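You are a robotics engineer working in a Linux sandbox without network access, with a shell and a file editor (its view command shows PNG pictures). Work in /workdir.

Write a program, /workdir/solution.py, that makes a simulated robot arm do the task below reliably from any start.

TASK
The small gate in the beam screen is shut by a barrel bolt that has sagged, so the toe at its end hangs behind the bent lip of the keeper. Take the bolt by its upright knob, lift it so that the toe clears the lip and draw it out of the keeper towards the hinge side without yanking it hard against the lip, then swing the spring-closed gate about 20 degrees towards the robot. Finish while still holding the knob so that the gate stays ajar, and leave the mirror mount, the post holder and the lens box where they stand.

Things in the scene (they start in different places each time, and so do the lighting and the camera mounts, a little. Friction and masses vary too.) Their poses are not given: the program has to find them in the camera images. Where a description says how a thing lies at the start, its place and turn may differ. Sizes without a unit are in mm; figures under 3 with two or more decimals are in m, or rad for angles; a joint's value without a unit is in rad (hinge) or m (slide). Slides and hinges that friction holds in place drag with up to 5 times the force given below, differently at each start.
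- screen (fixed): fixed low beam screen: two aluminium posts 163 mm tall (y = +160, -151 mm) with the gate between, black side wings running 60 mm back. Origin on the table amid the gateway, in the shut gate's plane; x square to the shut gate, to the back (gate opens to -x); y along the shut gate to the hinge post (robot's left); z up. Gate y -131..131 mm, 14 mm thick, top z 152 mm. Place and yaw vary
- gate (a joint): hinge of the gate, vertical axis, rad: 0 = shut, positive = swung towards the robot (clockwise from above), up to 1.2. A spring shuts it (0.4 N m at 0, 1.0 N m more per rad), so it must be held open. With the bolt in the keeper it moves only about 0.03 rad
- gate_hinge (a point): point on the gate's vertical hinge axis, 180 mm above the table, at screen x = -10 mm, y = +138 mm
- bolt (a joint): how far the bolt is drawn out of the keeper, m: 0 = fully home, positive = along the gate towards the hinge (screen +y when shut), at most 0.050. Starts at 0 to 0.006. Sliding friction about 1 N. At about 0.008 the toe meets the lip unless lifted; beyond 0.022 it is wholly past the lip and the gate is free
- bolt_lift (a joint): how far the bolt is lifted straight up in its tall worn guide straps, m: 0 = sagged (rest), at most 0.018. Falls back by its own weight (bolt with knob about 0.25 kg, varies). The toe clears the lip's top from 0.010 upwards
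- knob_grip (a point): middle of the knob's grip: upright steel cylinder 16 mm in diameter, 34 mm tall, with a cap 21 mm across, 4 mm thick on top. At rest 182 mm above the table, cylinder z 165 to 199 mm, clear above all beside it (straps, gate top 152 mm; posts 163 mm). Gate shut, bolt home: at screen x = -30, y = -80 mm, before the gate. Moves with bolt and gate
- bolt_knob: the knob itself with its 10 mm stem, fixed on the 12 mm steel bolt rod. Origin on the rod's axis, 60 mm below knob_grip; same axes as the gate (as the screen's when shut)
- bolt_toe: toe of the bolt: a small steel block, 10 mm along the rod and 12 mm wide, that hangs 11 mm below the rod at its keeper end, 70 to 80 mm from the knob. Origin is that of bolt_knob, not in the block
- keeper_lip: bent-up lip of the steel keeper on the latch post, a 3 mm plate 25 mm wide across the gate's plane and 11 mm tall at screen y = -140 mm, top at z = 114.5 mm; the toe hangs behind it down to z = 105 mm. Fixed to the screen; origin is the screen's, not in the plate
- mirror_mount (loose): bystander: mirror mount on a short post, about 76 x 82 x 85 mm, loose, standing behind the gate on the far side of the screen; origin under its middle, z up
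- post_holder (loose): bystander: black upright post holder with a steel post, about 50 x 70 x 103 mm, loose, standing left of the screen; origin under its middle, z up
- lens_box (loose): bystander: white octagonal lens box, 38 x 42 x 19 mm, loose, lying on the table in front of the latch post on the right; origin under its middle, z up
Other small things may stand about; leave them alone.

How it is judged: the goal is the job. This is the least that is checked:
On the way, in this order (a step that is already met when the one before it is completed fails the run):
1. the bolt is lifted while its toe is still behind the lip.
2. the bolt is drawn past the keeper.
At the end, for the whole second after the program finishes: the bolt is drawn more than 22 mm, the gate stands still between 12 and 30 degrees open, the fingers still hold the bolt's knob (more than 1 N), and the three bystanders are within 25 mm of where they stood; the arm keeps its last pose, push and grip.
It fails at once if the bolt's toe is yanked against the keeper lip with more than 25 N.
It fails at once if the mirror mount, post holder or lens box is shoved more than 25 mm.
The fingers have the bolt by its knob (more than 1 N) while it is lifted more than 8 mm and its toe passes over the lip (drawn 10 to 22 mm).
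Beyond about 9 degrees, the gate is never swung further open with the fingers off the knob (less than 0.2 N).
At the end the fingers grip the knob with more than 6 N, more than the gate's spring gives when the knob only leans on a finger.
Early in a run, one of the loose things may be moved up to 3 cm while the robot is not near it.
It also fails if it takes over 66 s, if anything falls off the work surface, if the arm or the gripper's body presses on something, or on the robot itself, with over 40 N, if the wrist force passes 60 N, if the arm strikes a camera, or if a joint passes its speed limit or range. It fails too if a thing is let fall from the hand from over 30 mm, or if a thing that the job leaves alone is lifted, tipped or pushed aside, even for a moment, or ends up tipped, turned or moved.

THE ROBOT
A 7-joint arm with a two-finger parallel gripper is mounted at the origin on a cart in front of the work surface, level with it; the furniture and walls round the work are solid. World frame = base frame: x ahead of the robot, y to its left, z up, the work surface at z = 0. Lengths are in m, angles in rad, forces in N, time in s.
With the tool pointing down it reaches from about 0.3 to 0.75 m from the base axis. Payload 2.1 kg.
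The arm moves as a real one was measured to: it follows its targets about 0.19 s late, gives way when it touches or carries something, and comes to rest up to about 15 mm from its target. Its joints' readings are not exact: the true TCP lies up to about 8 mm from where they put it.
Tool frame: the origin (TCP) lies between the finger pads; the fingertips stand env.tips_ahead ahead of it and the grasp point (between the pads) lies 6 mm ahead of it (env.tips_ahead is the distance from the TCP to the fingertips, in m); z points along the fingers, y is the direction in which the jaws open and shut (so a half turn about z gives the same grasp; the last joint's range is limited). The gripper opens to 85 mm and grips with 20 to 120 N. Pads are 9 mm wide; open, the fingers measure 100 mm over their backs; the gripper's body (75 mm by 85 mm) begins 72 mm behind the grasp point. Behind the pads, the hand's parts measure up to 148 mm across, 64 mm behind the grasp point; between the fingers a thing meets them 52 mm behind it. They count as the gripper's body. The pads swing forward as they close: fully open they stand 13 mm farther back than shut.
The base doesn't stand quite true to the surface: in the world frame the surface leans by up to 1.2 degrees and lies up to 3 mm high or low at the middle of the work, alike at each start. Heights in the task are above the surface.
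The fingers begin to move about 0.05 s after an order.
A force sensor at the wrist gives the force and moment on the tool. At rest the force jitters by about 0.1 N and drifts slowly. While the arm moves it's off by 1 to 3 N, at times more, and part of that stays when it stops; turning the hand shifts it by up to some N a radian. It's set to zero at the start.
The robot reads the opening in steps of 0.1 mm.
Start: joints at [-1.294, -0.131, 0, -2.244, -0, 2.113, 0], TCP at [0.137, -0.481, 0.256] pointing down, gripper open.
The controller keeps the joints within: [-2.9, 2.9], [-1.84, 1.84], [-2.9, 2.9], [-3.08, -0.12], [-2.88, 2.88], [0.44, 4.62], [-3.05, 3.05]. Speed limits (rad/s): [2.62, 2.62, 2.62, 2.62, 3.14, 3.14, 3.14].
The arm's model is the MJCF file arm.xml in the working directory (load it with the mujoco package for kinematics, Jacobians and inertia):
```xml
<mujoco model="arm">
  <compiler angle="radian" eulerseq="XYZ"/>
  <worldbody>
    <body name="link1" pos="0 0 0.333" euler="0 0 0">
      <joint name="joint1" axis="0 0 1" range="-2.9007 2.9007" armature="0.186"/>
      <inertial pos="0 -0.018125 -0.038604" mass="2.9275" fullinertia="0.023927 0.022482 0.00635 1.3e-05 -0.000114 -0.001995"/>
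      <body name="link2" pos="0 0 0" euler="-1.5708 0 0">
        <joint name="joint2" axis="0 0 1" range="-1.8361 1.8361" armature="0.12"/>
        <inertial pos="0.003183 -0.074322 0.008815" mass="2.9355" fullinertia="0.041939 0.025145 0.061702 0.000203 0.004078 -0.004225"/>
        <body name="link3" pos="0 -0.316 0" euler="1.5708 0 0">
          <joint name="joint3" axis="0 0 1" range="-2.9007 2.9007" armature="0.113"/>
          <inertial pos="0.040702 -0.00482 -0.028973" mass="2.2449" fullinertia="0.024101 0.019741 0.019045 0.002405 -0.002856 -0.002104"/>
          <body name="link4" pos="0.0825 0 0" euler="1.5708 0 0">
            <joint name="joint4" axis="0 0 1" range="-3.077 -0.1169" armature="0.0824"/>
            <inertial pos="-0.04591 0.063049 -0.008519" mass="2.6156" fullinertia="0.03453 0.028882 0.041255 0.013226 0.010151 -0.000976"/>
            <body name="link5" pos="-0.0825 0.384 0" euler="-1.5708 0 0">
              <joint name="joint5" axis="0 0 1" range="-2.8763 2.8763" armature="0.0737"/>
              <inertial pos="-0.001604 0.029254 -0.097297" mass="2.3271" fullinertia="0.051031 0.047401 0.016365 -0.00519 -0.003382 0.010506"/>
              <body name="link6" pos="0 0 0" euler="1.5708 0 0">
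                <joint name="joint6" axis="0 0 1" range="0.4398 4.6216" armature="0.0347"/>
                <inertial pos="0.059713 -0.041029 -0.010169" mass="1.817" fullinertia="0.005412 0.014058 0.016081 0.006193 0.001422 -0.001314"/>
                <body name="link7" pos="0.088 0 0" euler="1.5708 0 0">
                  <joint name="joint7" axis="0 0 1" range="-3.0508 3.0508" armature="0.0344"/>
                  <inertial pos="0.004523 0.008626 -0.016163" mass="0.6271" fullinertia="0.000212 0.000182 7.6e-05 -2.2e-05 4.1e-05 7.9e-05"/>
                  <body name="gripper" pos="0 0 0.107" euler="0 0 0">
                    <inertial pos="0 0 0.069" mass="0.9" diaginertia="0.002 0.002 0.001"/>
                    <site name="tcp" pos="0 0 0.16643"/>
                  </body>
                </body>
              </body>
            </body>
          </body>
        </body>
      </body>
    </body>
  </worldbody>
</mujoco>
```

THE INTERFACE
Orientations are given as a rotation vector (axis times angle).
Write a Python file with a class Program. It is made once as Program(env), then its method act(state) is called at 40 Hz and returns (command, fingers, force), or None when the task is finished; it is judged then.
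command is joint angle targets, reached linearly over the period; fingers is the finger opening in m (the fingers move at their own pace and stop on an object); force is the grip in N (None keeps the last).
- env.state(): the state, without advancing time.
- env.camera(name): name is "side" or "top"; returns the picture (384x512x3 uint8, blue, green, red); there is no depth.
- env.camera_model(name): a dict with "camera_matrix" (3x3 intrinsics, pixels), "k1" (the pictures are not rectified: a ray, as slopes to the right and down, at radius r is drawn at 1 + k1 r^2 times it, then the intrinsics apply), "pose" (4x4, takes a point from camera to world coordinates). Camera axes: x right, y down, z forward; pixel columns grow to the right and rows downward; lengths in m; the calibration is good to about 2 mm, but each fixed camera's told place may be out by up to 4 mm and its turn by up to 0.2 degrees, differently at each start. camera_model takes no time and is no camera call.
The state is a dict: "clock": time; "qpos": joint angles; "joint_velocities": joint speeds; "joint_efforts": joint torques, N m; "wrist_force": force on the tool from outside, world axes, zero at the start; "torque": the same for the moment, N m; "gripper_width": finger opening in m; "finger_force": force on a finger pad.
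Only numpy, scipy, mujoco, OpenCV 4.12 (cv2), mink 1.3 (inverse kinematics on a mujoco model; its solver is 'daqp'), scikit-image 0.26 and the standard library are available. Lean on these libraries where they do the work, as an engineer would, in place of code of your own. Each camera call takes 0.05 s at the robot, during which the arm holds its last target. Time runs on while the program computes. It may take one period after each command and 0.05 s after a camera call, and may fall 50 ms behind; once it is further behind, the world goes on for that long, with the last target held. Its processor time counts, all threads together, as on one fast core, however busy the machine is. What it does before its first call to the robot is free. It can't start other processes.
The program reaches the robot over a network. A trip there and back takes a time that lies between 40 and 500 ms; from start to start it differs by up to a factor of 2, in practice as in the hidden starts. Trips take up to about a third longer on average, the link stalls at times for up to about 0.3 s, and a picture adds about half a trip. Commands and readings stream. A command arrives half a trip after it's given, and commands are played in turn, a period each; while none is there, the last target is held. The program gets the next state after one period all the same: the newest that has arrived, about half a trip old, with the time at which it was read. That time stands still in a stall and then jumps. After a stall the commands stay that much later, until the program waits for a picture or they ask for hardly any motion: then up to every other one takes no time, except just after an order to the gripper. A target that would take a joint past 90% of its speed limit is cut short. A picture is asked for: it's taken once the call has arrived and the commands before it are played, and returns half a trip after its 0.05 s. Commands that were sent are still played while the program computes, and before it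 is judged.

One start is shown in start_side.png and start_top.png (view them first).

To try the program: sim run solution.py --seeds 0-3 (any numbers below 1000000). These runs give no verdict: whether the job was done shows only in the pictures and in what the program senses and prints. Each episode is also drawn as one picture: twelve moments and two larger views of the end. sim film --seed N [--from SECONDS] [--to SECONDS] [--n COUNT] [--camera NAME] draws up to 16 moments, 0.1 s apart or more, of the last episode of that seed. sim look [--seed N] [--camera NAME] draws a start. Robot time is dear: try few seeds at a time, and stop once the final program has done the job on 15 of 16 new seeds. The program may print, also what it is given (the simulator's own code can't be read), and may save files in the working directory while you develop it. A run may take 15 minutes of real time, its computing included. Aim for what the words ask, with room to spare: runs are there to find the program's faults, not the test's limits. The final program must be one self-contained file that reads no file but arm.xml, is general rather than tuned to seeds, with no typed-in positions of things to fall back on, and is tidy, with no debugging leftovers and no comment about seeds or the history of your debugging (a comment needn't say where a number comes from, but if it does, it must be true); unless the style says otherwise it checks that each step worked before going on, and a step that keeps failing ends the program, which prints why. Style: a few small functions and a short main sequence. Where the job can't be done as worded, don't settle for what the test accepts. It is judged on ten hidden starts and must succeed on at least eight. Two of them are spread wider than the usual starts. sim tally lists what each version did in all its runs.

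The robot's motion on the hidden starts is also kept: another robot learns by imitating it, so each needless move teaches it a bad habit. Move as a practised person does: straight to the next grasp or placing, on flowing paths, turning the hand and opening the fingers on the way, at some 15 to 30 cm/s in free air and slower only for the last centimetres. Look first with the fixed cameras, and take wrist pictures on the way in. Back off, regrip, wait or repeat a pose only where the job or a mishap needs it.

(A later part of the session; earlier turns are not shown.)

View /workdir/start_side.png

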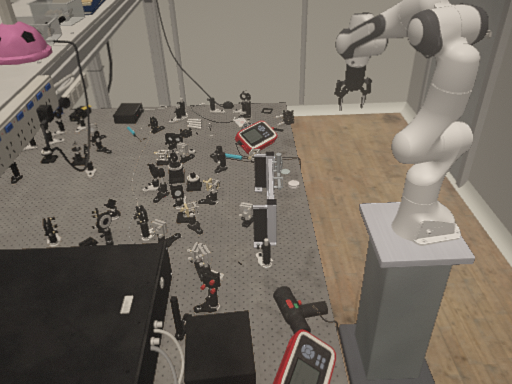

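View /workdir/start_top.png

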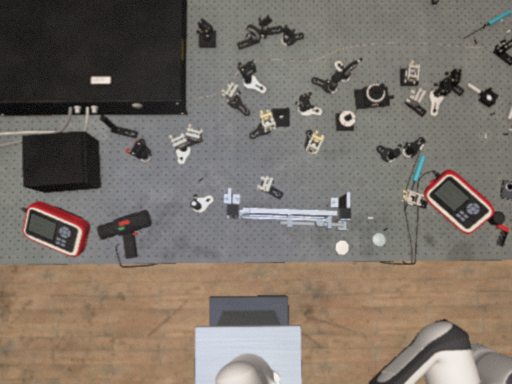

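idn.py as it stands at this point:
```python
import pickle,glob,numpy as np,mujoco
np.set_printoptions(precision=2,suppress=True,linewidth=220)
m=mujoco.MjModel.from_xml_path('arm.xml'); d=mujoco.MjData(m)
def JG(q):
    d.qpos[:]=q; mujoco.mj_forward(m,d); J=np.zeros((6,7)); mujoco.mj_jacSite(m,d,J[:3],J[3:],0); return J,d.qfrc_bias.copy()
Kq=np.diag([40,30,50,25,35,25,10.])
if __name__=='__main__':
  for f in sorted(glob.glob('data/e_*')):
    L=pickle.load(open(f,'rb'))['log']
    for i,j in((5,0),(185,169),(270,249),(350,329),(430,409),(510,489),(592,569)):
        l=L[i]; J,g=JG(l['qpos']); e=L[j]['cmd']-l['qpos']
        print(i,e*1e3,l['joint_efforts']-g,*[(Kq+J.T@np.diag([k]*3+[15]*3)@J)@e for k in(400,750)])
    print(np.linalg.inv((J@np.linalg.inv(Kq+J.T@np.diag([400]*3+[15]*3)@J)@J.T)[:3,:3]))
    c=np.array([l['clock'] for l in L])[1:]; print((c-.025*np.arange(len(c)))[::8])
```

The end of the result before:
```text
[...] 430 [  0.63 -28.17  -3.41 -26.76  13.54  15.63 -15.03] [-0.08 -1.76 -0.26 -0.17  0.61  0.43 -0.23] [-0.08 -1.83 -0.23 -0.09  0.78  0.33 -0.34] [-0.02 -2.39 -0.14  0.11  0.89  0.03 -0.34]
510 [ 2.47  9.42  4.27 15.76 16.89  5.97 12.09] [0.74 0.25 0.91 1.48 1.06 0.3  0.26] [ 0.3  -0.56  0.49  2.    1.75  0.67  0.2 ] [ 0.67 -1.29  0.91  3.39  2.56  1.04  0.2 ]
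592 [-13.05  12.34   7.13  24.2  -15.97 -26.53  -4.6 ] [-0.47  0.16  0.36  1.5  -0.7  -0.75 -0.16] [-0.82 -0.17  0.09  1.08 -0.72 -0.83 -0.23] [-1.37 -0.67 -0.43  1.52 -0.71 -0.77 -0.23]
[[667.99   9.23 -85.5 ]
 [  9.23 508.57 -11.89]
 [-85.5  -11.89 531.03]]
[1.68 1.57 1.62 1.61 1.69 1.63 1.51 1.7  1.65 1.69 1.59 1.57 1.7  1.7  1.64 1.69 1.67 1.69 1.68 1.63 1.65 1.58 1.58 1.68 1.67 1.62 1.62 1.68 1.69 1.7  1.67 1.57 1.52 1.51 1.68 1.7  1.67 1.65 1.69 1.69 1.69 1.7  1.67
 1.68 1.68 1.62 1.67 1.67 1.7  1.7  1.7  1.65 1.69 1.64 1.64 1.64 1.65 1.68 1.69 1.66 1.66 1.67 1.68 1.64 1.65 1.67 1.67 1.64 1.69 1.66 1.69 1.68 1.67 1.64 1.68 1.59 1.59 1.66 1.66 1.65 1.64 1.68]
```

```bash
cd /workdir; cat > idn2.py <<'E'
from idn import *
A=[];b=[];V=[];T=[]
for f in sorted(glob.glob('data/e_*')):
    L=pickle.load(open(f,'rb'))['log']
    for i,j in((185,169),(268,249),(350,329),(430,409),(510,489),(592,569)):
        l=L[i]; J,g=JG(l['qpos']); e=L[j]['cmd']-l['qpos']
        eff=np.mean([k['joint_efforts'] for k in L[i-4:i+4]],0)-g
        A.append(np.c_[np.diag(e),J[:3].T@J[:3]@e,J[3:].T@J[3:]@e,np.eye(7)]); b.append(eff)
    for l in L[140:]: V.append(l['joint_velocities']); T.append(l['joint_efforts']-JG(l['qpos'])[1])
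A=np.vstack(A);b=np.hstack(b); x=np.linalg.lstsq(A,b,rcond=None)[0]; print(x,(A@x-b).reshape(-1,7).std(0))
V=np.array(V);T=np.array(T)-x[9:]
for j in range(7):
    p=T[(V[:,j]>.005),j]; n=T[V[:,j]<-.005,j]
    print(j+1,len(p),len(n),np.array([np.median(p),p.std(),np.median(n),n.std(),(np.median(p)+np.median(n))/2,(np.median(p)-np.median(n))/2]))
E
python idn2.py
```

```text
[ 31.33  49.88  72.83  27.81  35.12  27.    18.55 213.85   4.31   0.22   0.04   0.17   0.31  -0.02   0.07   0.07] [0.2  0.16 0.13 0.17 0.04 0.06 0.04]
1 224 126 [ 0.63  0.23 -0.76  0.18 -0.06  0.7 ]
2 279 364 [ 0.19  0.12 -2.02  0.16 -0.91  1.1 ]
3 1 100 [ 0.88  0.   -0.48  0.05  0.2   0.68]
4 212 281 [ 1.14  0.09 -0.52  0.1   0.31  0.83]
5 172 0 [1.1  0.04  nan  nan  nan  nan]
6 176 45 [ 0.37  0.04 -0.77  0.04 -0.2   0.57]
7 165 34 [ 0.33  0.04 -0.45  0.05 -0.06  0.39]
numpy/_core/fromnumeric.py:3860: RuntimeWarning: Mean of empty slice.
  return _methods._mean(a, axis=axis, dtype=dtype,
numpy/_core/_methods.py:144: RuntimeWarning: invalid value encountered in scalar divide
  ret = ret.dtype.type(ret / rcount)
numpy/_core/_methods.py:222: RuntimeWarning: Degrees of freedom <= 0 for slice
  ret = _var(a, axis=axis, dtype=dtype, out=out, ddof=ddof,
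numpy/_core/_methods.py:180: RuntimeWarning: invalid value encountered in divide
  arrmean = um.true_divide(arrmean, div, out=arrmean,
numpy/_core/_methods.py:214: RuntimeWarning: invalid value encountered in scalar divide
  ret = ret.dtype.type(ret / rcount)
```

```bash
cd /workdir; cat > solution.py <<'E'
"""Lift the sagged bolt by its knob, draw it out of the keeper and hold the gate ajar.

The hand leans in from the latch side, so that its narrow pads lie across the upright
knob. The arm is soft and its readings come late, so friction and loads are fed forward
and the readings serve to confirm each step.
"""
import cv2
import mink
import mujoco
import numpy as np
from scipy.ndimage import map_coordinates
from scipy.optimize import minimize
from scipy.spatial.transform import Rotation, Slerp

PERIOD = 0.025
SETTLE_TIME = 1.6  # by then a command has run its course and shows in the readings
FORCE_LIMIT = 18.0

# The screen in its own frame. Top faces: x range, y range, height, bright (1) or dark (-1).
FACES = [
    (-0.007, 0.007, -0.131, 0.131, 0.152, 1),  # gate
    (-0.015, 0.015, 0.145, 0.175, 0.163, -1),  # hinge post
    (-0.015, 0.015, -0.166, -0.136, 0.163, -1),  # latch post
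    (0.015, 0.060, 0.165, 0.175, 0.152, 1),  # hinge wing
    (0.015, 0.060, -0.166, -0.156, 0.152, 1),  # latch wing
]
HINGE = np.array([-0.010, 0.138, 0.180])
KNOB = np.array([-0.030, -0.077, 0.180])  # with the bolt amid its starting range
MIN_MATCH = 0.2

GRASP_AHEAD = 0.006
HAND_TILT = np.radians(55)
OPENING = 0.050
GRIP_FORCE = 50.0

# The arm's servo, fitted to logged moves in free air.
JOINT_STIFFNESS = np.diag([31.0, 50.0, 73.0, 28.0, 35.0, 27.0, 19.0])
TOOL_STIFFNESS = np.diag([214.0] * 3 + [4.3] * 3)
JOINT_FRICTION = np.array([0.7, 1.1, 0.68, 0.83, 0.95, 0.57, 0.39])
JOINT_BIAS = np.array([-0.06, -0.91, 0.2, 0.31, 0.15, -0.2, -0.06])

LIFT, DRAW, SWING = range(3)
LIFT_PULL = 4.5  # the bolt's weight, and a little to keep it at the top of its straps
DRAW_PULL = 2.5


class StepFailed(Exception):
    """A step did not work; the message says why."""


def about_z(angle):
    return Rotation.from_euler("z", angle)


def ease(s):
    """Minimum-jerk progress from 0 to 1."""
    s = min(s, 1.0)
    return s**3 * (10 - 15 * s + 6 * s**2)


def project(camera, points):
    """Pixel column and row of world points."""
    local = (points - camera["pose"][:3, 3]) @ camera["pose"][:3, :3]
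    rays = local[..., :2] / local[..., 2:]
    rays *= 1 + camera["k1"] * (rays**2).sum(-1, keepdims=True)
    matrix = camera["camera_matrix"]
    return rays * matrix.diagonal()[:2] + matrix[:2, 2]


def match_screen(gray, camera):
    """Score and rough (x, y, yaw) of the screen in a plan view at the height of its top."""
    cell = 0.003
    x, y = np.mgrid[0.2:0.95:cell, -0.6:0.6:cell]
    pixels = project(camera, np.dstack([x, y, np.full_like(x, 0.157)])).astype(np.float32)
    plan = cv2.remap(gray, pixels, None, cv2.INTER_LINEAR, borderMode=cv2.BORDER_REPLICATE)
    plan = np.clip(np.log((plan + 1) / np.median(plan)), -0.4, 0.4)
    rows, cols = 50, 65
    dx, dy = np.mgrid[-rows:rows + 1, -cols:cols + 1] * cell
    matches = []
    for yaw in np.radians(np.arange(-42, 43, 1.5)):
        u, v = dx * np.cos(yaw) + dy * np.sin(yaw), dy * np.cos(yaw) - dx * np.sin(yaw)
        template = -0.5 * ((0.009 < u) & (u < 0.023) & (abs(v) < 0.12))  # table behind the gate
        for x0, x1, y0, y1, _, shade in FACES:
            template += shade * ((x0 < u) & (u < x1) & (y0 < v) & (v < y1))
        template = (template / abs(template).sum()).astype(np.float32)
        _, score, _, (col, row) = cv2.minMaxLoc(cv2.matchTemplate(plan, template, cv2.TM_CCORR))
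        matches.append((score, (x[row + rows, 0], y[0, col + cols], yaw)))
    return max(matches)


def outline():
    """Points on the edges of the top faces, and directions that have the bright side on the left."""
    points, directions = [], []
    for x0, x1, y0, y1, z, shade in FACES:
        corners = np.array([[x0, y0, z], [x1, y0, z], [x1, y1, z], [x0, y1, z]])
        for a, b in zip(corners, np.roll(corners, -1, axis=0)):
            length = np.linalg.norm(b - a)
            count = int(np.clip(length / 0.002, 8, 50))
            points.extend(np.linspace(a, b, count + 2)[1:-1])
            directions.extend([shade * (b - a) / length] * count)
    return np.array(points), np.array(directions)


def fit_edges(gray, camera, guesses):
    """The (x, y, yaw) near the best guess at which the outline has the most contrast."""
    image = cv2.GaussianBlur(np.sqrt(gray), (0, 0), 0.6)
    points, directions = outline()

    def cost(pose):
        turn = about_z(pose[2])
        world = turn.apply(points) + [pose[0], pose[1], 0]
        pixels = project(camera, world)
        along = project(camera, world + 0.001 * turn.apply(directions)) - pixels
        left = 0.8 * along[:, ::-1] * [1, -1] / np.linalg.norm(along, axis=1, keepdims=True)
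        dark, bright = (map_coordinates(image, p.T[::-1], order=1, mode="nearest")
                        for p in (pixels - left, pixels + left))
        return (dark - bright).mean()

    start = min(guesses, key=cost)
    simplex = np.vstack([start, start + np.diag([0.002, 0.002, 0.01])])
    options = {"initial_simplex": simplex, "xatol": 1e-4, "fatol": 1e-3}
    return minimize(cost, start, method="Nelder-Mead", options=options).x


def find_screen(env):
    """Origin and yaw of the screen, from both cameras."""
    top, side = ((cv2.cvtColor(env.camera(name), cv2.COLOR_BGR2GRAY).astype(np.float32),
                  env.camera_model(name)) for name in ("top", "side"))
    score, rough = match_screen(*top)
    if score < MIN_MATCH:
        raise StepFailed(f"the screen is not in the top picture (match {score:.2f})")
    pose = fit_edges(*top, [np.array(rough)])
    shifts = np.mgrid[-0.015:0.016:0.003, -0.028:0.029:0.004, 0:1].reshape(3, -1).T
    difference = fit_edges(*side, pose + shifts) - pose
    if np.all(abs(difference) < [0.015, 0.030, 0.03]):
        pose += [0.5, 0.15, 0.5] * difference  # the side camera looks along y and sees it poorly
    return np.array([pose[0], pose[1], 0.0]), pose[2]


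def hand_rotation(knob, yaw):
    """Lean in along the gate, turned about the knob as needed to keep the wrist in easy reach."""
    def awkwardness(heading):
        wrist = knob - about_z(heading).apply([0, 0.23, 0])
        return (np.hypot(*wrist[:2]) - 0.6) ** 2 + (0.25 * (heading - yaw)) ** 2

    heading = min(yaw + np.radians(np.arange(-30, 21)), key=awkwardness)
    down = Rotation.from_matrix([[0, -1, 0], [-1, 0, 0], [0, 0, -1]])
    return about_z(heading) * Rotation.from_euler("x", HAND_TILT) * down


class Arm:
    """Moves the grasp point. Its motions are generators that yield one command a period."""

    def __init__(self, state):
        model = mujoco.MjModel.from_xml_path("arm.xml")
        self.state = state
        self.target = state["qpos"]
        self.fingers = OPENING
        self.planned = mink.Configuration(model, state["qpos"])
        self.sensed = mink.Configuration(model)
        self.tool_task = mink.FrameTask("tcp", "site", 1.0, 0.3)
        self.posture_task = mink.PostureTask(model, 0.002 * np.array([0, 0, 3, 0, 1, 1, 0]))
        self.posture_task.set_target(state["qpos"])
        self.limits = [mink.ConfigurationLimit(model, min_distance_from_limits=0.1)]
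        self.drag = -JOINT_BIAS

    def pose(self):
        """Grasp point and hand rotation as last read."""
        self.sensed.update(self.state["qpos"])
        frame = self.sensed.get_transform_frame_to_world("tcp", "site")
        rotation = Rotation.from_matrix(frame.rotation().as_matrix())
        return frame.translation() + rotation.apply([0, 0, GRASP_AHEAD]), rotation

    def aim(self, point, rotation, pull=(0, 0, 0)):
        """Set joint targets that lead the pose enough to overcome friction and exert the pull."""
        self.tool_task.set_target(mink.SE3.from_rotation_and_translation(
            mink.SO3.from_matrix(rotation.as_matrix()), point - rotation.apply([0, 0, GRASP_AHEAD])))
        before = self.planned.q
        for _ in range(2):
            velocity = mink.solve_ik(self.planned, [self.tool_task, self.posture_task], PERIOD,
                                     "daqp", damping=1e-4, limits=self.limits)
            self.planned.integrate_inplace(velocity, PERIOD)
        # Friction changes side over the first few milliradians of travel.
        travel = np.clip((self.planned.q - before) / 0.003, -0.25, 0.25)
        self.drag = np.clip(self.drag + JOINT_FRICTION * travel, -JOINT_FRICTION, JOINT_FRICTION)
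        jacobian = self.planned.get_frame_jacobian("tcp", "site")
        stiffness = JOINT_STIFFNESS + jacobian.T @ TOOL_STIFFNESS @ jacobian
        torque = JOINT_BIAS + self.drag + jacobian[:3].T @ rotation.inv().apply(pull)
        self.target = self.planned.q + np.linalg.solve(stiffness, torque)

    def command(self):
        force = np.linalg.norm(self.state["wrist_force"])
        if force > FORCE_LIMIT:
            raise StepFailed(f"the hand met a resistance of {force:.0f} N")
        return self.target, self.fingers, GRIP_FORCE

    def follow(self, path, duration):
        """Run smoothly along path(0..1), which gives the arguments of aim."""
        for s in np.linspace(0, 1, round(duration / PERIOD) + 1)[1:]:
            self.aim(*path(ease(s)))
            yield self.command()

    def confirm(self, condition):
        """Hold still until the readings meet the condition; returns whether they did."""
        for _ in range(round(SETTLE_TIME / PERIOD)):
            if condition():
                break
            yield self.command()
        return condition()

    def holds_knob(self):
        return 0.008 < self.state["gripper_width"] < 0.023 and self.state["finger_force"] > 15


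class Bolt:
    """The bolt in the hand, moved in (lift, draw, swing) from where it was gripped."""

    def __init__(self, arm, knob, rotation, hinge, yaw):
        self.arm, self.knob, self.rotation, self.hinge = arm, knob, rotation, hinge
        self.screen = about_z(yaw)
        self.gripped_at = arm.pose()[0]
        self.ordered = np.zeros(3)

    def hand_at(self, lift, draw, swing):
        """Grasp point, hand rotation and the pull that holds the bolt and the gate there."""
        turn = about_z(-swing)
        lever = self.knob - self.hinge + self.screen.apply([0, draw, 0])
        spring = (0.4 + swing) * np.cross(lever, [0, 0, 1]) / (lever @ lever)
        pull = (ease(lift / 0.008) * np.array([0, 0, LIFT_PULL])
                + ease(draw / 0.008) * self.screen.apply([0, DRAW_PULL, 0])
                + ease(swing / 0.05) * (spring - self.screen.apply([0, DRAW_PULL, 0])))
        return self.hinge + turn.apply(lever) + [0, 0, lift], turn * self.rotation, turn.apply(pull)

    def measured(self):
        """(lift, draw, swing) from the hand's travel since the grip."""
        shut = KNOB - HINGE
        x, y, lift = shut + self.screen.inv().apply(self.arm.pose()[0] - self.gripped_at)
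        along = np.sqrt(x**2 + y**2 - shut[0] ** 2)
        return np.array([lift, -shut[1] - along, np.arctan2(-x, -y) - np.arctan2(-shut[0], along)])

    def move(self, axis, goal, tolerance, duration):
        """Bring one coordinate to its goal, making up what the arm misses it by."""
        name = ("lifting the bolt", "drawing the bolt", "swinging the gate")[axis]
        step = goal
        for _ in range(3):
            start, change = self.ordered, step * np.eye(3)[axis]
            yield from self.arm.follow(lambda s: self.hand_at(*(start + s * change)), duration)
            self.ordered = start + change
            there = yield from self.arm.confirm(lambda: abs(goal - self.measured()[axis]) < tolerance)
            if not self.arm.holds_knob():
                raise StepFailed(f"the knob slipped out while {name}")
            if there:
                return
            step = np.clip(goal - self.measured()[axis], -1.5 * tolerance, 1.5 * tolerance)
            duration = 0.5
        raise StepFailed(f"{name} stuck at {self.measured()[axis]:.3f} of {goal:.3f}")


def approach_path(start, start_rotation, knob, rotation):
    """A curve that turns the hand on the way and ends along the fingers, and its duration."""
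    bend = knob - rotation.apply([0, 0, 0.16])
    turning = Slerp([0, 1], Rotation.concatenate([start_rotation, rotation]))

    def path(s):
        point = (1 - s) ** 2 * start + 2 * s * (1 - s) * bend + s**2 * knob
        return point, turning(np.sin(np.pi / 2 * min(s / 0.9, 1.0)))

    return path, 0.9 + np.linalg.norm(knob - start) / 0.25


def take_knob(env, arm):
    """Find the knob and grip it; after a miss, go back out of the cameras' way and look again."""
    home = arm.pose()
    for _ in range(2):
        origin, yaw = find_screen(env)
        knob, hinge = origin + about_z(yaw).apply([KNOB, HINGE])
        rotation = hand_rotation(knob, yaw)
        path, duration = approach_path(*home, knob, rotation)
        yield from arm.follow(path, duration)
        arm.fingers = 0.0
        if (yield from arm.confirm(arm.holds_knob)):
            return Bolt(arm, knob, rotation, hinge, yaw)
        arm.fingers = OPENING
        yield from arm.follow(lambda s: path(1 - s), duration)
    raise StepFailed("the fingers missed the knob twice")


def open_gate(env, arm):
    bolt = yield from take_knob(env, arm)
    yield from bolt.move(LIFT, 0.018, tolerance=0.005, duration=0.6)
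    yield from bolt.move(DRAW, 0.036, tolerance=0.007, duration=1.0)
    yield from bolt.move(SWING, np.radians(20), tolerance=np.radians(2.5), duration=1.2)
    _, draw, swing = bolt.measured()
    print(f"Holding the gate {np.degrees(swing):.0f} degrees open, bolt drawn by {1000 * draw:.0f} mm.")


class Program:
    def __init__(self, env):
        self.arm = Arm(env.state())
        self.commands = open_gate(env, self.arm)

    def act(self, state):
        self.arm.state = state
        try:
            return next(self.commands, None)
        except StepFailed as reason:
            print(f"Stopped: {reason}.")
            return None
E
cat > wrap.txt <<'E'

import pickle
_P=Program; _B=Bolt; _fs=find_screen; G={}
class Bolt(_B):
    def __init__(s,*a): _B.__init__(s,*a); G['b']=s; print('grip err mm',((s.gripped_at-s.knob)*1e3).round(1),'w',s.arm.state['gripper_width'],'F',s.arm.state['wrist_force'].round(1))
def find_screen(env):
    G['s']=_fs(env); return G['s']
class Program(_P):
    def __init__(s,env): _P.__init__(s,env); s.env=env; s.log=[]; s.n=0
    def act(s,st):
        s.arm.state=st
        c=_P.act(s,st) if not s.n else None
        b=G.get('b')
        s.log.append(dict(st,cmd=s.arm.target,pm=s.arm.pose()[0],meas=b.measured() if b else np.zeros(3),fing=s.arm.fingers))
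        if c is not None: return c
        s.n+=1
        if s.n<50: return s.arm.target,s.arm.fingers,GRIP_FORCE
        D=dict(log=s.log,s=G['s'])
        for n in('top','side'): D[n]=s.env.camera(n); D[n+'_m']=s.env.camera_model(n)
        f='data/r_%d.pkl'%(D['top_m']['pose'][0,3]*1e6); print(f,G['s'],(s.log[-1]['meas']*[1e3,1e3,57.3]).round(1)); pickle.dump(D,open(f,'wb'))
E
cat > show.py <<'E'
import pickle,sys,numpy as np
from solution import *
np.set_printoptions(precision=1,suppress=True,linewidth=200)
for f in sys.argv[1:]:
    D=pickle.load(open(f,'rb')); o,yaw=D['s']; k=o+about_z(yaw).apply(KNOB); print(f)
    for i,l in list(enumerate(D['log']))[110::6]: print(i,'%.2f'%l['clock'],(l['pm']-k)*1e3,l['meas']*[1e3,1e3,57.3],l['wrist_force'],'%.1f %.1f'%(l['gripper_width']*1e3,l['finger_force']),l['fing'])
E
cat solution.py wrap.txt > dev.py; sim run dev.py --seeds 0-1; python show.py data/r_*
```

```text
seed 0: ran (10.29 s, 0.12 s of it while the program computed)
  peaks (forces smoothed over 0.04 s; joint_speed as a share of its limit): {'wrist_N': 11.84, 'joint_speed': 0.24}
  printed:
    grip err mm [-2.2 -0.4  0.5] w 0.013837 F [-0.7 -0.4 -0.1]
    Stopped: the hand met a resistance of 19 N.
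    data/r_394981.pkl (array([ 0.50129673, -0.09107569,  0.        ]), np.float64(-0.027176022844954774)) [18.3 -0.3 -0.2]
seed 1: ran (11.73 s, 0.12 s of it while the program computed)
  peaks (forces smoothed over 0.04 s; joint_speed as a share of its limit): {'wrist_N': 12.25, 'joint_speed': 0.21}
  printed:
    grip err mm [ 0.2  1.6 -3. ] w 0.014039000000000001 F [ 1.9 -0.2 -0. ]
    Stopped: the hand met a resistance of 23 N.
    data/r_397189.pkl (array([0.54624922, 0.07809437, 0.        ]), np.float64(0.0038220797526428633)) [18.3 -0.7 -0.3]
seed 0 drawn, picture: /workdir/pics/film_12_0.png
seed 1 drawn, picture: /workdir/pics/film_12_1.png
2 run
data/r_394981.pkl
110 4.05 [ -2.1 -28.4  15.1] [0. 0. 0.] [ 0.6 -0.2  0.5] 50.0 0.0 0.0
116 4.25 [  3.1 -11.4   7.1] [0. 0. 0.] [ 0.5 -0.4  0.8] 50.0 0.0 0.0
122 4.43 [ 3.2 -2.6  2.4] [0. 0. 0.] [0.  0.2 0.4] 50.0 0.0 0.0
128 4.58 [ 2.3 -0.7  0.9] [0. 0. 0.] [ 0.3 -0.2  0.5] 50.0 0.0 0.0
134 4.73 [ 1.5 -0.3  0.2] [0. 0. 0.] [ 0.2 -0.3  0.6] 42.8 0.0 0.0
140 4.80 [ 1.3 -0.2  0.2] [0. 0. 0.] [ 0.2 -0.2  0.5] 32.8 0.0 0.0
146 5.00 [-2.2 -0.4  0.5] [-0. -0.  0.] [-0.7 -0.2  0.4] 13.8 54.0 0.0
152 5.17 [-2.1 -0.4  0.5] [-0. -0. -0.] [-1.5 -0.9  0.7] 13.8 54.1 0.0
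158 5.29 [-2.1 -0.4  0.5] [-0. -0. -0.] [-1.5 -0.9  0.7] 13.8 54.1 0.0
164 5.44 [-2.1 -0.4  0.5] [-0. -0. -0.] [-1.5 -0.8  0.8] 13.8 54.1 0.0
170 5.62 [-2.1 -0.4  0.5] [ 0. -0. -0.] [-1.4 -0.7  0.4] 13.8 54.1 0.0
176 5.69 [-2.  -0.4  0.7] [ 0.2  0.  -0. ] [-1.5 -0.2 -2.3] 13.8 54.0 0.0
182 5.92 [-1.7 -0.4  9.5] [ 9.   0.1 -0.1] [-2.  -0.8 -2.1] 13.8 53.9 0.0
188 6.02 [-1.5 -0.4 15.7] [15.2  0.1 -0.2] [-3.2 -0.1 -2.1] 13.8 53.9 0.0
194 6.15 [-1.5 -0.9 18.9] [18.3 -0.4 -0.2] [-2.2  0.9 -9.6] 13.8 53.4 0.0
200 6.34 [-1.5 -0.9 18.9] [18.3 -0.4 -0.2] [-2.2  0.2 -9.1] 13.8 53.5 0.0
206 6.50 [-1.5 -0.9 18.9] [18.3 -0.4 -0.2] [-2.2  0.3 -9. ] 13.8 53.5 0.0
212 6.65 [-1.5 -0.9 18.9] [18.3 -0.4 -0.2] [-2.4 -0.1 -8.9] 13.8 53.5 0.0
218 6.74 [-1.5 -0.8 18.8] [18.3 -0.3 -0.2] [-2.6 -0.8 -8.1] 13.8 53.6 0.0
224 6.86 [-1.5 -0.9 18.8] [18.3 -0.4 -0.2] [-2.6 -0.8 -7.9] 13.8 53.7 0.0
230 7.11 [-1.5 -0.9 18.8] [18.3 -0.3 -0.2] [-2.6 -0.8 -7.9] 13.8 53.7 0.0
236 7.19 [-1.5 -0.9 18.8] [18.3 -0.4 -0.2] [-2.5 -0.8 -7.8] 13.8 53.7 0.0
data/r_397189.pkl
110 4.38 [ -52.  -128.3   53.5] [0. 0. 0.] [ 1.  -0.3  0.6] 50.0 0.0 0.05
116 4.53 [-32.1 -95.6  44.3] [0. 0. 0.] [ 1.6  0.5 -0.2] 50.0 0.0 0.05
122 4.72 [-14.3 -60.9  30.7] [0. 0. 0.] [ 0.5 -0.2 -0.3] 50.0 0.0 0.05
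128 4.86 [ -7.2 -42.7  22. ] [0. 0. 0.] [ 0.4  0.5 -0.7] 50.0 0.0 0.05
134 5.01 [ -2.5 -26.2  14. ] [0. 0. 0.] [-0.2 -0.  -0.5] 50.0 0.0 0.05
140 5.17 [ -0.2 -12.6   7.2] [0. 0. 0.] [-0.1 -0.2 -0.5] 50.0 0.0 0.0
146 5.28 [ 0.2 -6.8  4.1] [0. 0. 0.] [ 0.2 -0.1 -0.8] 50.0 0.0 0.0
152 5.42 [ 0.2 -1.4  0.6] [0. 0. 0.] [-0.  -0.1 -1. ] 50.0 0.0 0.0
158 5.58 [-0.2  1.5 -2. ] [0. 0. 0.] [ 0.   0.1 -0.7] 50.0 0.0 0.0
164 5.73 [-0.5  2.  -2.9] [0. 0. 0.] [-0.2  0.1 -0.6] 46.5 0.0 0.0
170 5.82 [-0.5  1.8 -3. ] [0. 0. 0.] [-0.2 -0.1 -0.7] 34.1 0.0 0.0
176 5.97 [ 0.2  1.6 -3. ] [0. 0. 0.] [ 1.9 -0.2 -0. ] 14.0 54.9 0.0
182 6.23 [ 0.7  1.5 -2.9] [ 0.   0.  -0.1] [ 0.9 -0.4 -0.3] 14.0 54.9 0.0
188 6.37 [ 0.7  1.5 -2.9] [ 0.   0.  -0.1] [ 0.7 -0.5 -0.2] 14.0 54.9 0.0
194 6.47 [ 0.7  1.5 -2.9] [ 0.   0.  -0.1] [ 0.9 -0.4 -0.1] 14.0 54.9 0.0
200 6.61 [ 0.7  1.5 -2.9] [ 0.   0.  -0.1] [ 0.8 -0.4 -0.1] 14.0 54.9 0.0
206 6.76 [ 0.7  1.5 -2.9] [ 0.   0.  -0.1] [ 0.8 -0.4 -0.1] 14.0 54.9 0.0
212 6.91 [ 0.9  1.5 -2.4] [ 0.5  0.  -0.2] [ 0.  -0.1 -4.2] 14.0 54.7 0.0
218 7.12 [ 1.5  1.5 12. ] [15.   0.1 -0.3] [-2.   0.7 -3. ] 14.0 54.4 0.0
224 7.28 [ 1.2  0.8 15.4] [18.4 -0.7 -0.3] [  1.6   0.2 -11.6] 14.0 54.1 0.0
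230 7.42 [ 1.2  0.7 15.4] [18.4 -0.7 -0.3] [  1.3   0.1 -11.7] 14.0 54.1 0.0
236 7.58 [ 1.2  0.7 15.4] [18.3 -0.7 -0.3] [  1.3   0.3 -11.7] 14.0 54.1 0.0
242 7.67 [ 1.2  0.7 15.4] [18.4 -0.7 -0.3] [  1.3   0.4 -11.7] 14.0 54.1 0.0
248 7.75 [ 1.2  0.7 15.4] [18.4 -0.7 -0.3] [  1.3   0.2 -11.6] 14.0 54.1 0.0
254 7.90 [ 1.2  0.7 15.4] [18.3 -0.7 -0.3] [  1.2   0.1 -11.3] 14.0 54.2 0.0
260 7.99 [ 1.2  0.7 15.4] [18.3 -0.7 -0.3] [  1.3   0.2 -11.2] 14.0 54.2 0.0
266 8.14 [ 1.2  0.7 15.4] [18.3 -0.7 -0.3] [  1.2   0.2 -11.3] 14.0 54.2 0.0
```

View /workdir/pics/film_12_0.png

```bash
cd /workdir; sed -i "s/^LIFT_PULL = .*/LIFT_PULL = 2.5  # the bolt's weight/; s/^DRAW_PULL = .*/DRAW_PULL = 2.5  # its sliding friction/; s/LIFT, 0.018, tolerance=0.005, duration=0.6/LIFT, 0.0155, tolerance=0.0035, duration=0.9/; s/return 0.008 < self/return 0.006 < self/" solution.py; cat solution.py wrap.txt > dev.py; rm data/r_*; sim run dev.py --seeds 1-3; python show.py data/r_*
```

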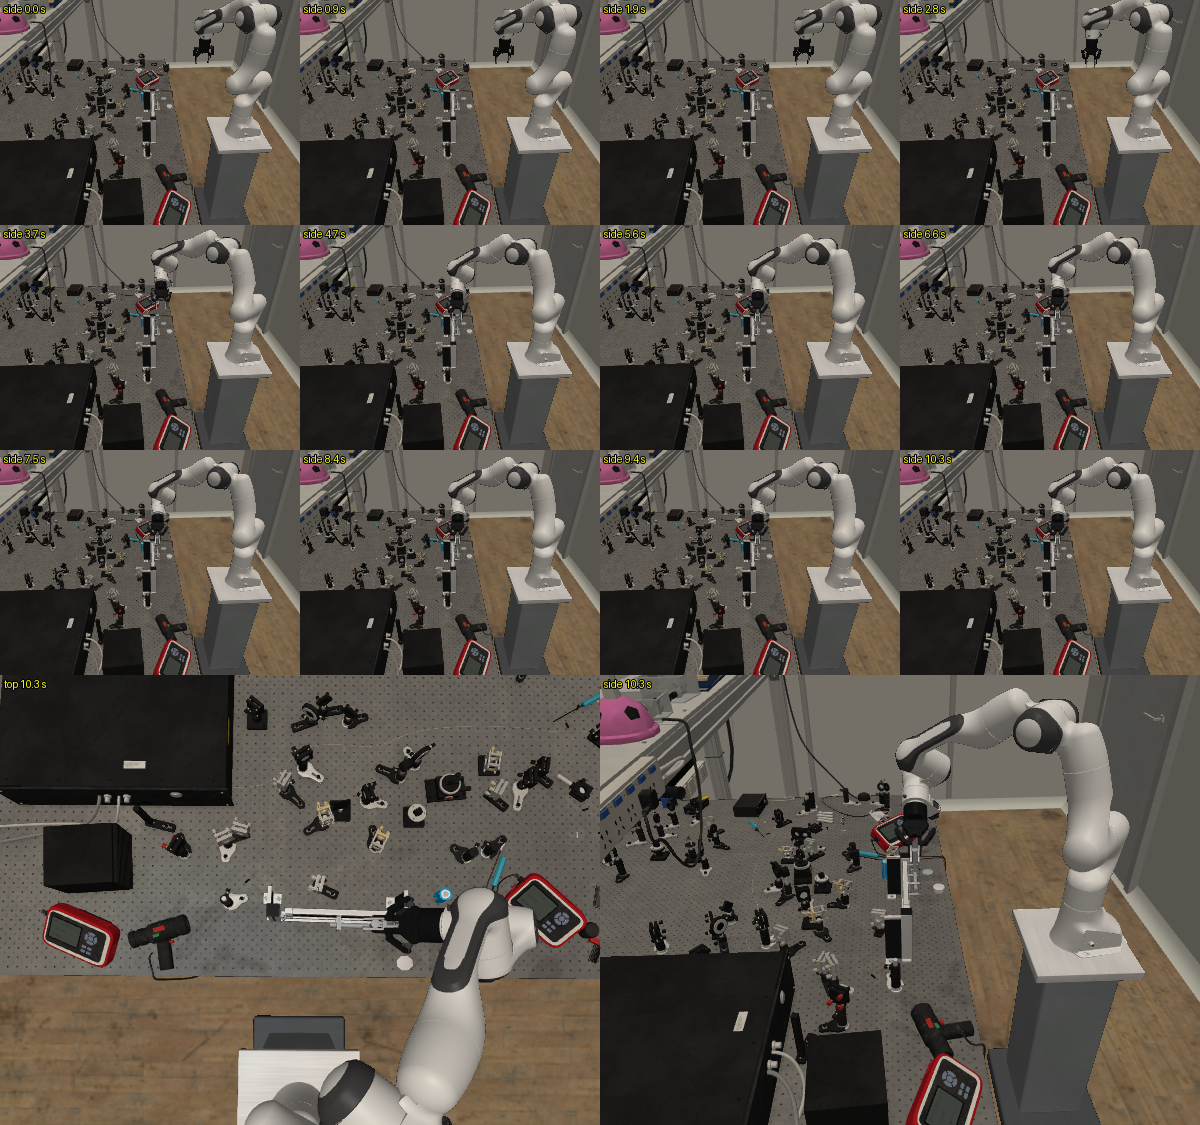

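```text
seed 1: ran (14.98 s, 0.12 s of it while the program computed)
  peaks (forces smoothed over 0.04 s; joint_speed as a share of its limit): {'wrist_N': 7.01, 'joint_speed': 0.26}
  printed:
    grip err mm [ 0.2  1.6 -3. ] w 0.014039000000000001 F [ 1.9 -0.2 -0. ]
    Holding the gate 18 degrees open, bolt drawn by 41 mm.
    data/r_397189.pkl (array([0.54624922, 0.07809437, 0.        ]), np.float64(0.0038220797526428633)) [18.6 39.7 19.8]
seed 2: ran (14.27 s, 0.11 s of it while the program computed)
  peaks (forces smoothed over 0.04 s; joint_speed as a share of its limit): {'wrist_N': 11.21, 'joint_speed': 0.26}
  printed:
    grip err mm [-4.2  3.3 -3.7] w 0.013837 F [-6.2 -4.8 11.4]
    Holding the gate 18 degrees open, bolt drawn by 41 mm.
    data/r_382094.pkl (array([ 0.54040138, -0.0290324 ,  0.        ]), np.float64(-0.19641384116027363)) [18.1 40.2 18.9]
seed 3: ran (13.2 s, 0.12 s of it while the program computed)
  peaks (forces smoothed over 0.04 s; joint_speed as a share of its limit): {'wrist_N': 7.87, 'joint_speed': 0.42}
  printed:
    grip err mm [-1.3 -0.6  0. ] w 0.013534000000000001 F [-3.4 -0.1  4. ]
    Holding the gate 18 degrees open, bolt drawn by 28 mm.
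    data/r_397508.pkl (array([ 0.48367363, -0.20812169,  0.        ]), np.float64(0.1586941921229586)) [14.5 29.4 21. ]
seed 1 drawn, picture: /workdir/pics/film_15_1.png
seed 2 drawn, picture: /workdir/pics/film_15_2.png
seed 3 drawn, picture: /workdir/pics/film_15_3.png
3 run
data/r_382094.pkl
110 4.22 [-24.6 -65.   33. ] [0. 0. 0.] [ 0.3  0.1 -0.4] 50.0 0.0 0.05
116 4.36 [-13.2 -44.2  23.4] [0. 0. 0.] [-0.6 -0.2 -0.8] 50.0 0.0 0.05
122 4.51 [ -5.8 -26.4  14.6] [0. 0. 0.] [-0.7  0.4  0.3] 50.0 0.0 0.0
128 4.67 [ -1.3 -11.9   6.8] [0. 0. 0.] [0.1 0.1 0.3] 50.0 0.0 0.0
134 4.73 [-0.4 -8.2  4.5] [0. 0. 0.] [ 0.6 -0.1  0.4] 50.0 0.0 0.0
140 4.89 [ 0.7 -1.2 -0.3] [0. 0. 0.] [ 0.1 -0.3 -0.1] 50.0 0.0 0.0
146 5.14 [ 0.5  1.9 -3.7] [0. 0. 0.] [-0.1 -0.2 -0.1] 50.0 0.0 0.0
152 5.26 [ 0.3  1.5 -3.9] [0. 0. 0.] [ 0.  -0.1 -0.1] 40.3 0.0 0.0
158 5.44 [-4.2  3.3 -3.7] [0. 0. 0.] [-6.2 -4.8 11.4] 13.8 53.3 0.0
164 5.59 [-4.8  2.7 -3.5] [ 0.3 -0.8  0.1] [-3.8  0.2  1.6] 13.7 52.1 0.0
170 5.74 [-4.8  2.7 -3.5] [ 0.3 -0.8  0.1] [-3.7 -0.2  2. ] 13.7 52.1 0.0
176 5.90 [-4.8  2.7 -3.5] [ 0.3 -0.8  0.1] [-3.8 -0.1  1.9] 13.7 52.1 0.0
182 6.05 [-4.8  2.7 -3.5] [ 0.3 -0.8  0.1] [-3.9 -0.1  2. ] 13.7 52.1 0.0
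188 6.20 [-4.8  2.7 -3.5] [ 0.3 -0.8  0.1] [-3.6  0.   1.3] 13.7 52.1 0.0
194 6.35 [-4.7  2.7 -3.2] [ 0.5 -0.7  0.1] [-3.9  0.3 -3.1] 13.7 51.9 0.0
200 6.50 [-4.4  2.6 -0.3] [ 3.4 -0.7  0. ] [-5.4  0.1 -3.6] 13.7 51.7 0.0
206 6.65 [-4.4  2.6  7. ] [10.7 -0.7  0. ] [-4.8  0.4 -3.8] 13.7 51.6 0.0
212 6.80 [-4.3  2.6 13.8] [17.5 -0.7 -0. ] [-3.6  0.8 -3. ] 13.7 51.6 0.0
218 6.96 [-4.7  2.4 14.8] [18.5 -1.1  0.1] [-1.6  0.2 -7.1] 13.7 51.5 0.0
224 7.10 [-4.7  2.4 14.8] [18.5 -1.1  0.1] [-1.8  0.2 -7.2] 13.7 51.5 0.0
230 7.18 [-4.7  2.4 14.8] [18.5 -1.1  0.1] [-1.7  0.2 -7.1] 13.7 51.5 0.0
236 7.41 [-4.7  2.4 14.8] [18.5 -1.1  0.1] [-1.8  0.1 -6.9] 13.7 51.5 0.0
242 7.53 [-4.6  2.4 14.7] [18.5 -1.   0.1] [-2.6 -1.1 -5.3] 13.7 51.7 0.0
248 7.61 [-4.5  3.  14.7] [18.4 -0.4  0.1] [-3.  -1.7 -2.9] 13.7 51.9 0.0
254 7.79 [-2.4 12.5 14.6] [18.3  9.4  0. ] [-4.2 -1.  -2.6] 13.7 52.0 0.0
260 7.94 [-0.  23.7 14.5] [18.2 20.8 -0. ] [-4.2 -1.1 -2.8] 13.7 52.0 0.0
266 8.11 [ 2.2 34.6 14.4] [18.2 32.  -0.1] [-2.9 -0.7 -2.1] 13.7 52.1 0.0
272 8.30 [ 3.6 41.5 14.4] [18.1 38.9 -0.1] [-3.  -0.5 -2.9] 13.7 52.0 0.0
278 8.44 [ 3.8 42.4 14.4] [18.2 39.9 -0.1] [-2.7 -0.8 -3.2] 13.7 51.9 0.0
284 8.59 [ 3.8 42.4 14.4] [18.2 39.9 -0.1] [-2.8 -0.9 -3. ] 13.7 52.0 0.0
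290 8.70 [ 3.8 42.4 14.4] [18.2 39.9 -0.1] [-2.8 -0.9 -2.9] 13.7 52.0 0.0
296 8.88 [ 3.8 42.4 14.4] [18.2 39.9 -0.1] [-2.8 -0.9 -2.8] 13.7 52.0 0.0
302 9.03 [ 3.5 42.4 14.2] [18.  39.8  0. ] [ 0.3  0.8 -2.7] 13.7 51.8 0.0
308 9.19 [ 1.2 42.4 13. ] [16.8 39.1  0.8] [ 2.8  0.7 -3. ] 13.7 51.7 0.0
314 9.34 [-7.3 45.4 11.3] [15.1 39.   3.7] [ 2.2  0.  -2.3] 13.7 51.8 0.0
320 9.49 [-18.5  50.8  10.3] [14.  39.5  7.7] [ 2.1 -1.5 -3.1] 13.7 51.9 0.0
326 9.62 [-28.5  56.5  10.4] [14.1 40.  11.4] [ 2.  -1.8 -3.4] 13.7 51.8 0.0
332 9.78 [-39.7  63.9  10.9] [14.7 40.5 15.8] [ 2.6 -1.8 -3.4] 13.7 51.8 0.0
338 9.96 [-45.8  68.5  12.8] [16.6 40.8 18.2] [ 4.1 -1.5 -3.1] 13.7 51.7 0.0
344 10.11 [-47.3  69.3  14.2] [18.  40.6 18.8] [ 4.4 -1.4 -3.1] 13.7 51.7 0.0
350 10.19 [-47.5  69.2  14.4] [18.1 40.3 18.9] [ 4.3 -1.6 -3. ] 13.7 51.7 0.0
356 10.33 [-47.6  69.1  14.4] [18.1 40.2 18.9] [ 4.3 -1.3 -2.8] 13.7 51.8 0.0
362 10.39 [-47.6  69.1  14.4] [18.1 40.2 18.9] [ 4.3 -1.3 -2.8] 13.7 51.8 0.0
368 10.54 [-47.6  69.1  14.4] [18.1 40.2 18.9] [ 4.3 -1.4 -2.9] 13.7 51.8 0.0
374 10.82 [-47.6  69.1  14.4] [18.1 40.2 18.9] [ 4.3 -1.4 -2.9] 13.7 51.8 0.0
380 10.97 [-47.6  69.1  14.4] [18.1 40.2 18.9] [ 4.4 -1.4 -2.8] 13.7 51.8 0.0
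386 11.12 [-47.6  69.1  14.4] [18.1 40.2 18.9] [ 4.2 -1.4 -2.8] 13.7 51.8 0.0
data/r_397189.pkl
110 4.38 [ -52.  -128.3   53.5] [0. 0. 0.] [ 1.  -0.3  0.6] 50.0 0.0 0.05
116 4.53 [-32.1 -95.6  44.3] [0. 0. 0.] [ 1.6  0.5 -0.2] 50.0 0.0 0.05
122 4.72 [-14.3 -60.9  30.7] [0. 0. 0.] [ 0.5 -0.2 -0.3] 50.0 0.0 0.05
128 4.86 [ -7.2 -42.7  22. ] [0. 0. 0.] [ 0.4  0.5 -0.7] 50.0 0.0 0.05
134 5.01 [ -2.5 -26.2  14. ] [0. 0. 0.] [-0.2 -0.  -0.5] 50.0 0.0 0.05
140 5.17 [ -0.2 -12.6   7.2] [0. 0. 0.] [-0.1 -0.2 -0.5] 50.0 0.0 0.0
146 5.28 [ 0.2 -6.8  4.1] [0. 0. 0.] [ 0.2 -0.1 -0.8] 50.0 0.0 0.0
152 5.42 [ 0.2 -1.4  0.6] [0. 0. 0.] [-0.  -0.1 -1. ] 50.0 0.0 0.0
158 5.58 [-0.2  1.5 -2. ] [0. 0. 0.] [ 0.   0.1 -0.7] 50.0 0.0 0.0
164 5.73 [-0.5  2.  -2.9] [0. 0. 0.] [-0.2  0.1 -0.6] 46.5 0.0 0.0
170 5.82 [-0.5  1.8 -3. ] [0. 0. 0.] [-0.2 -0.1 -0.7] 34.1 0.0 0.0
176 5.97 [ 0.2  1.6 -3. ] [0. 0. 0.] [ 1.9 -0.2 -0. ] 14.0 54.9 0.0
182 6.23 [ 0.7  1.5 -2.9] [ 0.   0.  -0.1] [ 0.9 -0.4 -0.3] 14.0 54.9 0.0
188 6.37 [ 0.7  1.5 -2.9] [ 0.   0.  -0.1] [ 0.7 -0.5 -0.2] 14.0 54.9 0.0
194 6.47 [ 0.7  1.5 -2.9] [ 0.   0.  -0.1] [ 0.9 -0.4 -0.1] 14.0 54.9 0.0
200 6.61 [ 0.7  1.5 -2.9] [ 0.   0.  -0.1] [ 0.8 -0.4 -0.1] 14.0 54.9 0.0
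206 6.76 [ 0.7  1.5 -2.9] [ 0.   0.  -0.1] [ 0.8 -0.4 -0.1] 14.0 54.9 0.0
212 6.91 [ 0.7  1.5 -2.9] [ 0.  -0.  -0.1] [ 0.8 -0.3 -0.3] 14.0 54.9 0.0
218 7.12 [1.1 1.5 0. ] [ 3.   0.  -0.3] [-1.2  0.5 -3.4] 14.0 54.6 0.0
224 7.28 [1.3 1.5 6.7] [ 9.7  0.1 -0.3] [-1.  -0.7 -3.6] 14.0 54.5 0.0
230 7.42 [ 1.4  1.5 12.4] [15.4  0.1 -0.3] [-0.9 -0.3 -3.3] 14.0 54.5 0.0
236 7.58 [ 1.1  1.4 15.2] [18.2 -0.1 -0.2] [ 1.3 -0.3 -6.6] 14.0 54.4 0.0
242 7.67 [ 1.1  1.4 15.3] [18.2 -0.1 -0.2] [ 1.3 -0.4 -7.2] 14.0 54.4 0.0
248 7.75 [ 1.1  1.3 15.2] [18.2 -0.1 -0.2] [ 1.2 -0.3 -6.9] 14.0 54.4 0.0
254 7.90 [ 1.1  1.3 15.2] [18.2 -0.1 -0.2] [ 1.2 -0.2 -7. ] 14.0 54.4 0.0
260 7.99 [ 1.1  1.3 15.2] [18.2 -0.1 -0.2] [ 1.3 -0.1 -6.9] 14.0 54.4 0.0
266 8.14 [ 1.1  1.4 15.2] [18.2 -0.1 -0.2] [ 1.2 -0.8 -6.3] 14.0 54.5 0.0
272 8.47 [ 1.3 11.9 15.1] [18.1 10.5 -0.3] [-0.5 -2.7 -3.4] 14.0 54.9 0.0
278 8.62 [ 1.3 23.2 15.1] [18.  21.8 -0.4] [-0.6 -1.9 -3.6] 14.0 54.9 0.0
284 8.78 [ 1.3 33.9 15. ] [18.  32.4 -0.4] [-0.1 -2.1 -3.5] 14.0 55.0 0.0
290 8.88 [ 1.3 38.  15. ] [18.  36.5 -0.4] [-0.2 -2.2 -3.5] 14.0 54.9 0.0
296 9.03 [ 1.3 40.4 15. ] [18.  39.  -0.4] [ 0.2 -2.1 -3.7] 14.0 54.9 0.0
302 9.22 [ 1.3 40.5 15. ] [18.  39.1 -0.4] [ 0.2 -1.8 -3.4] 14.0 54.9 0.0
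308 9.38 [ 1.3 40.5 15. ] [18.  39.1 -0.4] [ 0.1 -2.  -3.5] 14.0 54.9 0.0
314 9.53 [ 1.2 40.5 15. ] [18.  39.1 -0.4] [ 0.5 -1.8 -3.3] 14.0 54.9 0.0
320 9.68 [ 0.3 40.5 14.9] [17.9 39.  -0.1] [ 3.   1.1 -2.7] 14.0 54.6 0.0
326 9.82 [-5.9 41.6 13.7] [16.7 39.3  2. ] [ 3.   1.5 -2.4] 14.0 54.7 0.0
332 9.98 [-15.1  43.7  12.3] [15.3 39.8  5. ] [ 2.9  0.4 -3.2] 14.0 54.8 0.0
338 10.11 [-25.1  46.4  11.9] [14.8 40.2  8.3] [ 3.1 -0.1 -2.5] 14.0 54.8 0.0
344 10.26 [-38.   50.9  12. ] [15.  40.8 12.8] [ 3.8 -0.4 -2.5] 14.0 54.7 0.0
350 10.42 [-48.9  55.6  12.8] [15.8 41.2 16.6] [ 4.2  0.1 -3.5] 14.0 54.7 0.0
356 10.56 [-54.7  58.3  14.1] [17.  41.3 18.7] [ 4.8 -0.1 -3.8] 14.0 54.7 0.0
362 10.65 [-56.7  58.7  14.9] [17.8 40.9 19.4] [ 5.2 -0.  -3.4] 14.0 54.7 0.0
368 10.86 [-58.1  58.2  15.6] [18.6 39.8 19.8] [ 5.3 -0.1 -2.9] 14.0 54.7 0.0
374 11.01 [-58.1  58.1  15.6] [18.6 39.7 19.8] [ 5.2 -0.1 -2.9] 14.0 54.7 0.0
380 11.16 [-58.1  58.1  15.6] [18.6 39.7 19.8] [ 5.3 -0.1 -3. ] 14.0 54.7 0.0
386 11.33 [-58.1  58.1  15.6] [18.6 39.7 19.8] [ 5.2 -0.1 -2.9] 14.0 54.7 0.0
392 11.48 [-58.1  58.1  15.6] [18.6 39.7 19.8] [ 5.2 -0.2 -2.8] 14.0 54.7 0.0
398 11.63 [-58.1  58.1  15.6] [18.6 39.7 19.8] [ 5.2 -0.1 -2.8] 14.0 54.7 0.0
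data/r_397508.pkl
110 4.03 [  4.7 -10.    4.4] [0. 0. 0.] [ 0.5 -0.2 -0.2] 50.0 0.0 0.0
116 4.17 [ 4.7 -3.1  0.6] [0. 0. 0.] [ 0.3  0.3 -0.4] 50.0 0.0 0.0
122 4.28 [ 3.9 -1.  -0.4] [0. 0. 0.] [ 0.3  0.1 -0.2] 49.5 0.0 0.0
128 4.47 [ 1.7 -0.5 -0. ] [0. 0. 0.] [-9.1 -0.3  2.2] 20.4 5.0 0.0
134 4.61 [-2.1 -1.3  0.2] [ 0.1 -0.6  0.2] [-1.  -0.6  0.1] 13.4 52.5 0.0
140 4.76 [-1.9 -1.2  0.2] [ 0.2 -0.6  0.2] [-1.9 -0.6 -0.3] 13.4 52.5 0.0
146 4.92 [-1.9 -1.2  0.2] [ 0.2 -0.6  0.2] [-1.8 -0.5 -0.2] 13.4 52.5 0.0
152 5.06 [-1.9 -1.2  0.2] [ 0.2 -0.6  0.2] [-1.9 -0.6 -0.2] 13.4 52.5 0.0
158 5.19 [-1.9 -1.2  0.2] [ 0.2 -0.6  0.2] [-1.8 -0.6 -0.1] 13.4 52.5 0.0
164 5.34 [-1.9 -1.2  0.2] [ 0.2 -0.6  0.2] [-1.9 -0.5 -0.4] 13.4 52.5 0.0
170 5.51 [-1.8 -1.2  0.4] [ 0.4 -0.6  0.2] [-2.1  0.1 -3.5] 13.4 52.3 0.0
176 5.59 [-1.8 -1.2  1.6] [ 1.6 -0.6  0.1] [-1.7 -0.1 -3.7] 13.4 52.3 0.0
182 5.74 [-1.7 -1.2  7.8] [ 7.8 -0.6  0.1] [-2.2  0.8 -3.1] 13.4 52.3 0.0
188 5.88 [-1.5 -1.2 15.1] [15.1 -0.6  0.1] [-2.7  1.5 -2.9] 13.4 52.3 0.0
194 6.11 [-1.5 -1.5 18.4] [18.4 -0.8  0.1] [-1.3  0.2 -5.7] 13.4 52.3 0.0
200 6.22 [-1.5 -1.5 18.4] [18.4 -0.8  0.1] [-1.4  0.  -5.6] 13.4 52.3 0.0
206 6.41 [-1.5 -1.5 18.4] [18.4 -0.8  0.1] [-1.3  0.1 -5.7] 13.4 52.3 0.0
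212 6.58 [-1.5 -1.4 18.4] [18.4 -0.8  0.1] [-1.5 -0.2 -5.4] 13.4 52.3 0.0
218 6.71 [-1.5 -1.4 18.4] [18.4 -0.8  0.1] [-1.4 -1.3 -4.3] 13.4 52.4 0.0
224 6.86 [-1.7 -0.7 18. ] [18.  -0.   0.1] [-1.5 -2.1 -2.5] 13.4 52.6 0.0
230 7.03 [-2.6  6.8 15.7] [15.7  7.5  0. ] [-2.4 -2.9 -2.8] 13.4 52.6 0.0
236 7.17 [-3.9 15.7 14.4] [14.3 16.5 -0. ] [-3.5 -2.5 -3.1] 13.4 52.6 0.0
242 7.28 [-5.  22.5 14.2] [14.2 23.4 -0. ] [-3.3 -2.3 -3.3] 13.4 52.6 0.0
248 7.42 [-6.3 30.5 14.5] [14.5 31.5  0. ] [-3.  -1.7 -3.2] 13.4 52.6 0.0
254 7.58 [-7.2 35.6 15.2] [15.2 36.7  0. ] [-2.5 -2.  -3.1] 13.4 52.6 0.0
260 7.70 [-7.5 37.  15.6] [15.5 38.1  0.1] [-2.3 -2.  -3. ] 13.4 52.5 0.0
266 7.93 [-7.6 37.4 15.6] [15.6 38.5  0.1] [-2.1 -2.  -2.7] 13.4 52.5 0.0
272 8.08 [-7.6 37.4 15.6] [15.6 38.5  0.1] [-2.1 -2.  -2.8] 13.4 52.5 0.0
278 8.22 [-7.8 37.3 15.5] [15.5 38.4  0.1] [-0.9 -0.4 -2.6] 13.4 52.4 0.0
284 8.38 [-9.5 35.5 14.9] [14.9 36.7  0.8] [ 2.8  1.5 -2.2] 13.4 52.1 0.0
290 8.49 [-16.2  31.8  13.8] [13.8 33.1  3. ] [ 2.9  1.2 -2.8] 13.4 52.0 0.0
296 8.65 [-29.8  28.2  12.7] [12.7 28.9  7.3] [ 2.9  1.5 -2.3] 13.4 52.0 0.0
302 8.80 [-44.6  28.5  12.7] [12.7 27.4 11.9] [ 2.4  0.8 -3.1] 13.4 52.0 0.0
308 8.98 [-60.7  31.9  13. ] [12.9 27.6 16.9] [ 3.6 -1.2 -3.3] 13.4 52.1 0.0
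314 9.12 [-68.7  34.2  13.4] [13.4 27.7 19.4] [ 2.9 -1.9 -3.4] 13.4 52.2 0.0
320 9.27 [-72.7  35.8  14.2] [14.1 28.2 20.7] [ 2.4 -2.1 -3.1] 13.4 52.3 0.0
326 9.42 [-73.5  37.   14.5] [14.5 29.  21. ] [ 2.8 -2.1 -3. ] 13.4 52.4 0.0
332 9.58 [-73.5  37.4  14.5] [14.5 29.4 21. ] [ 3.  -2.2 -2.7] 13.4 52.3 0.0
338 9.73 [-73.5  37.4  14.5] [14.5 29.5 21. ] [ 2.9 -2.3 -2.7] 13.4 52.3 0.0
344 9.88 [-73.5  37.4  14.5] [14.4 29.5 21. ] [ 2.9 -2.3 -2.6] 13.4 52.3 0.0
350 9.99 [-73.5  37.4  14.5] [14.5 29.5 21. ] [ 2.8 -2.3 -2.8] 13.4 52.3 0.0
356 10.18 [-73.5  37.4  14.5] [14.5 29.5 21. ] [ 2.9 -2.3 -2.7] 13.4 52.3 0.0
```

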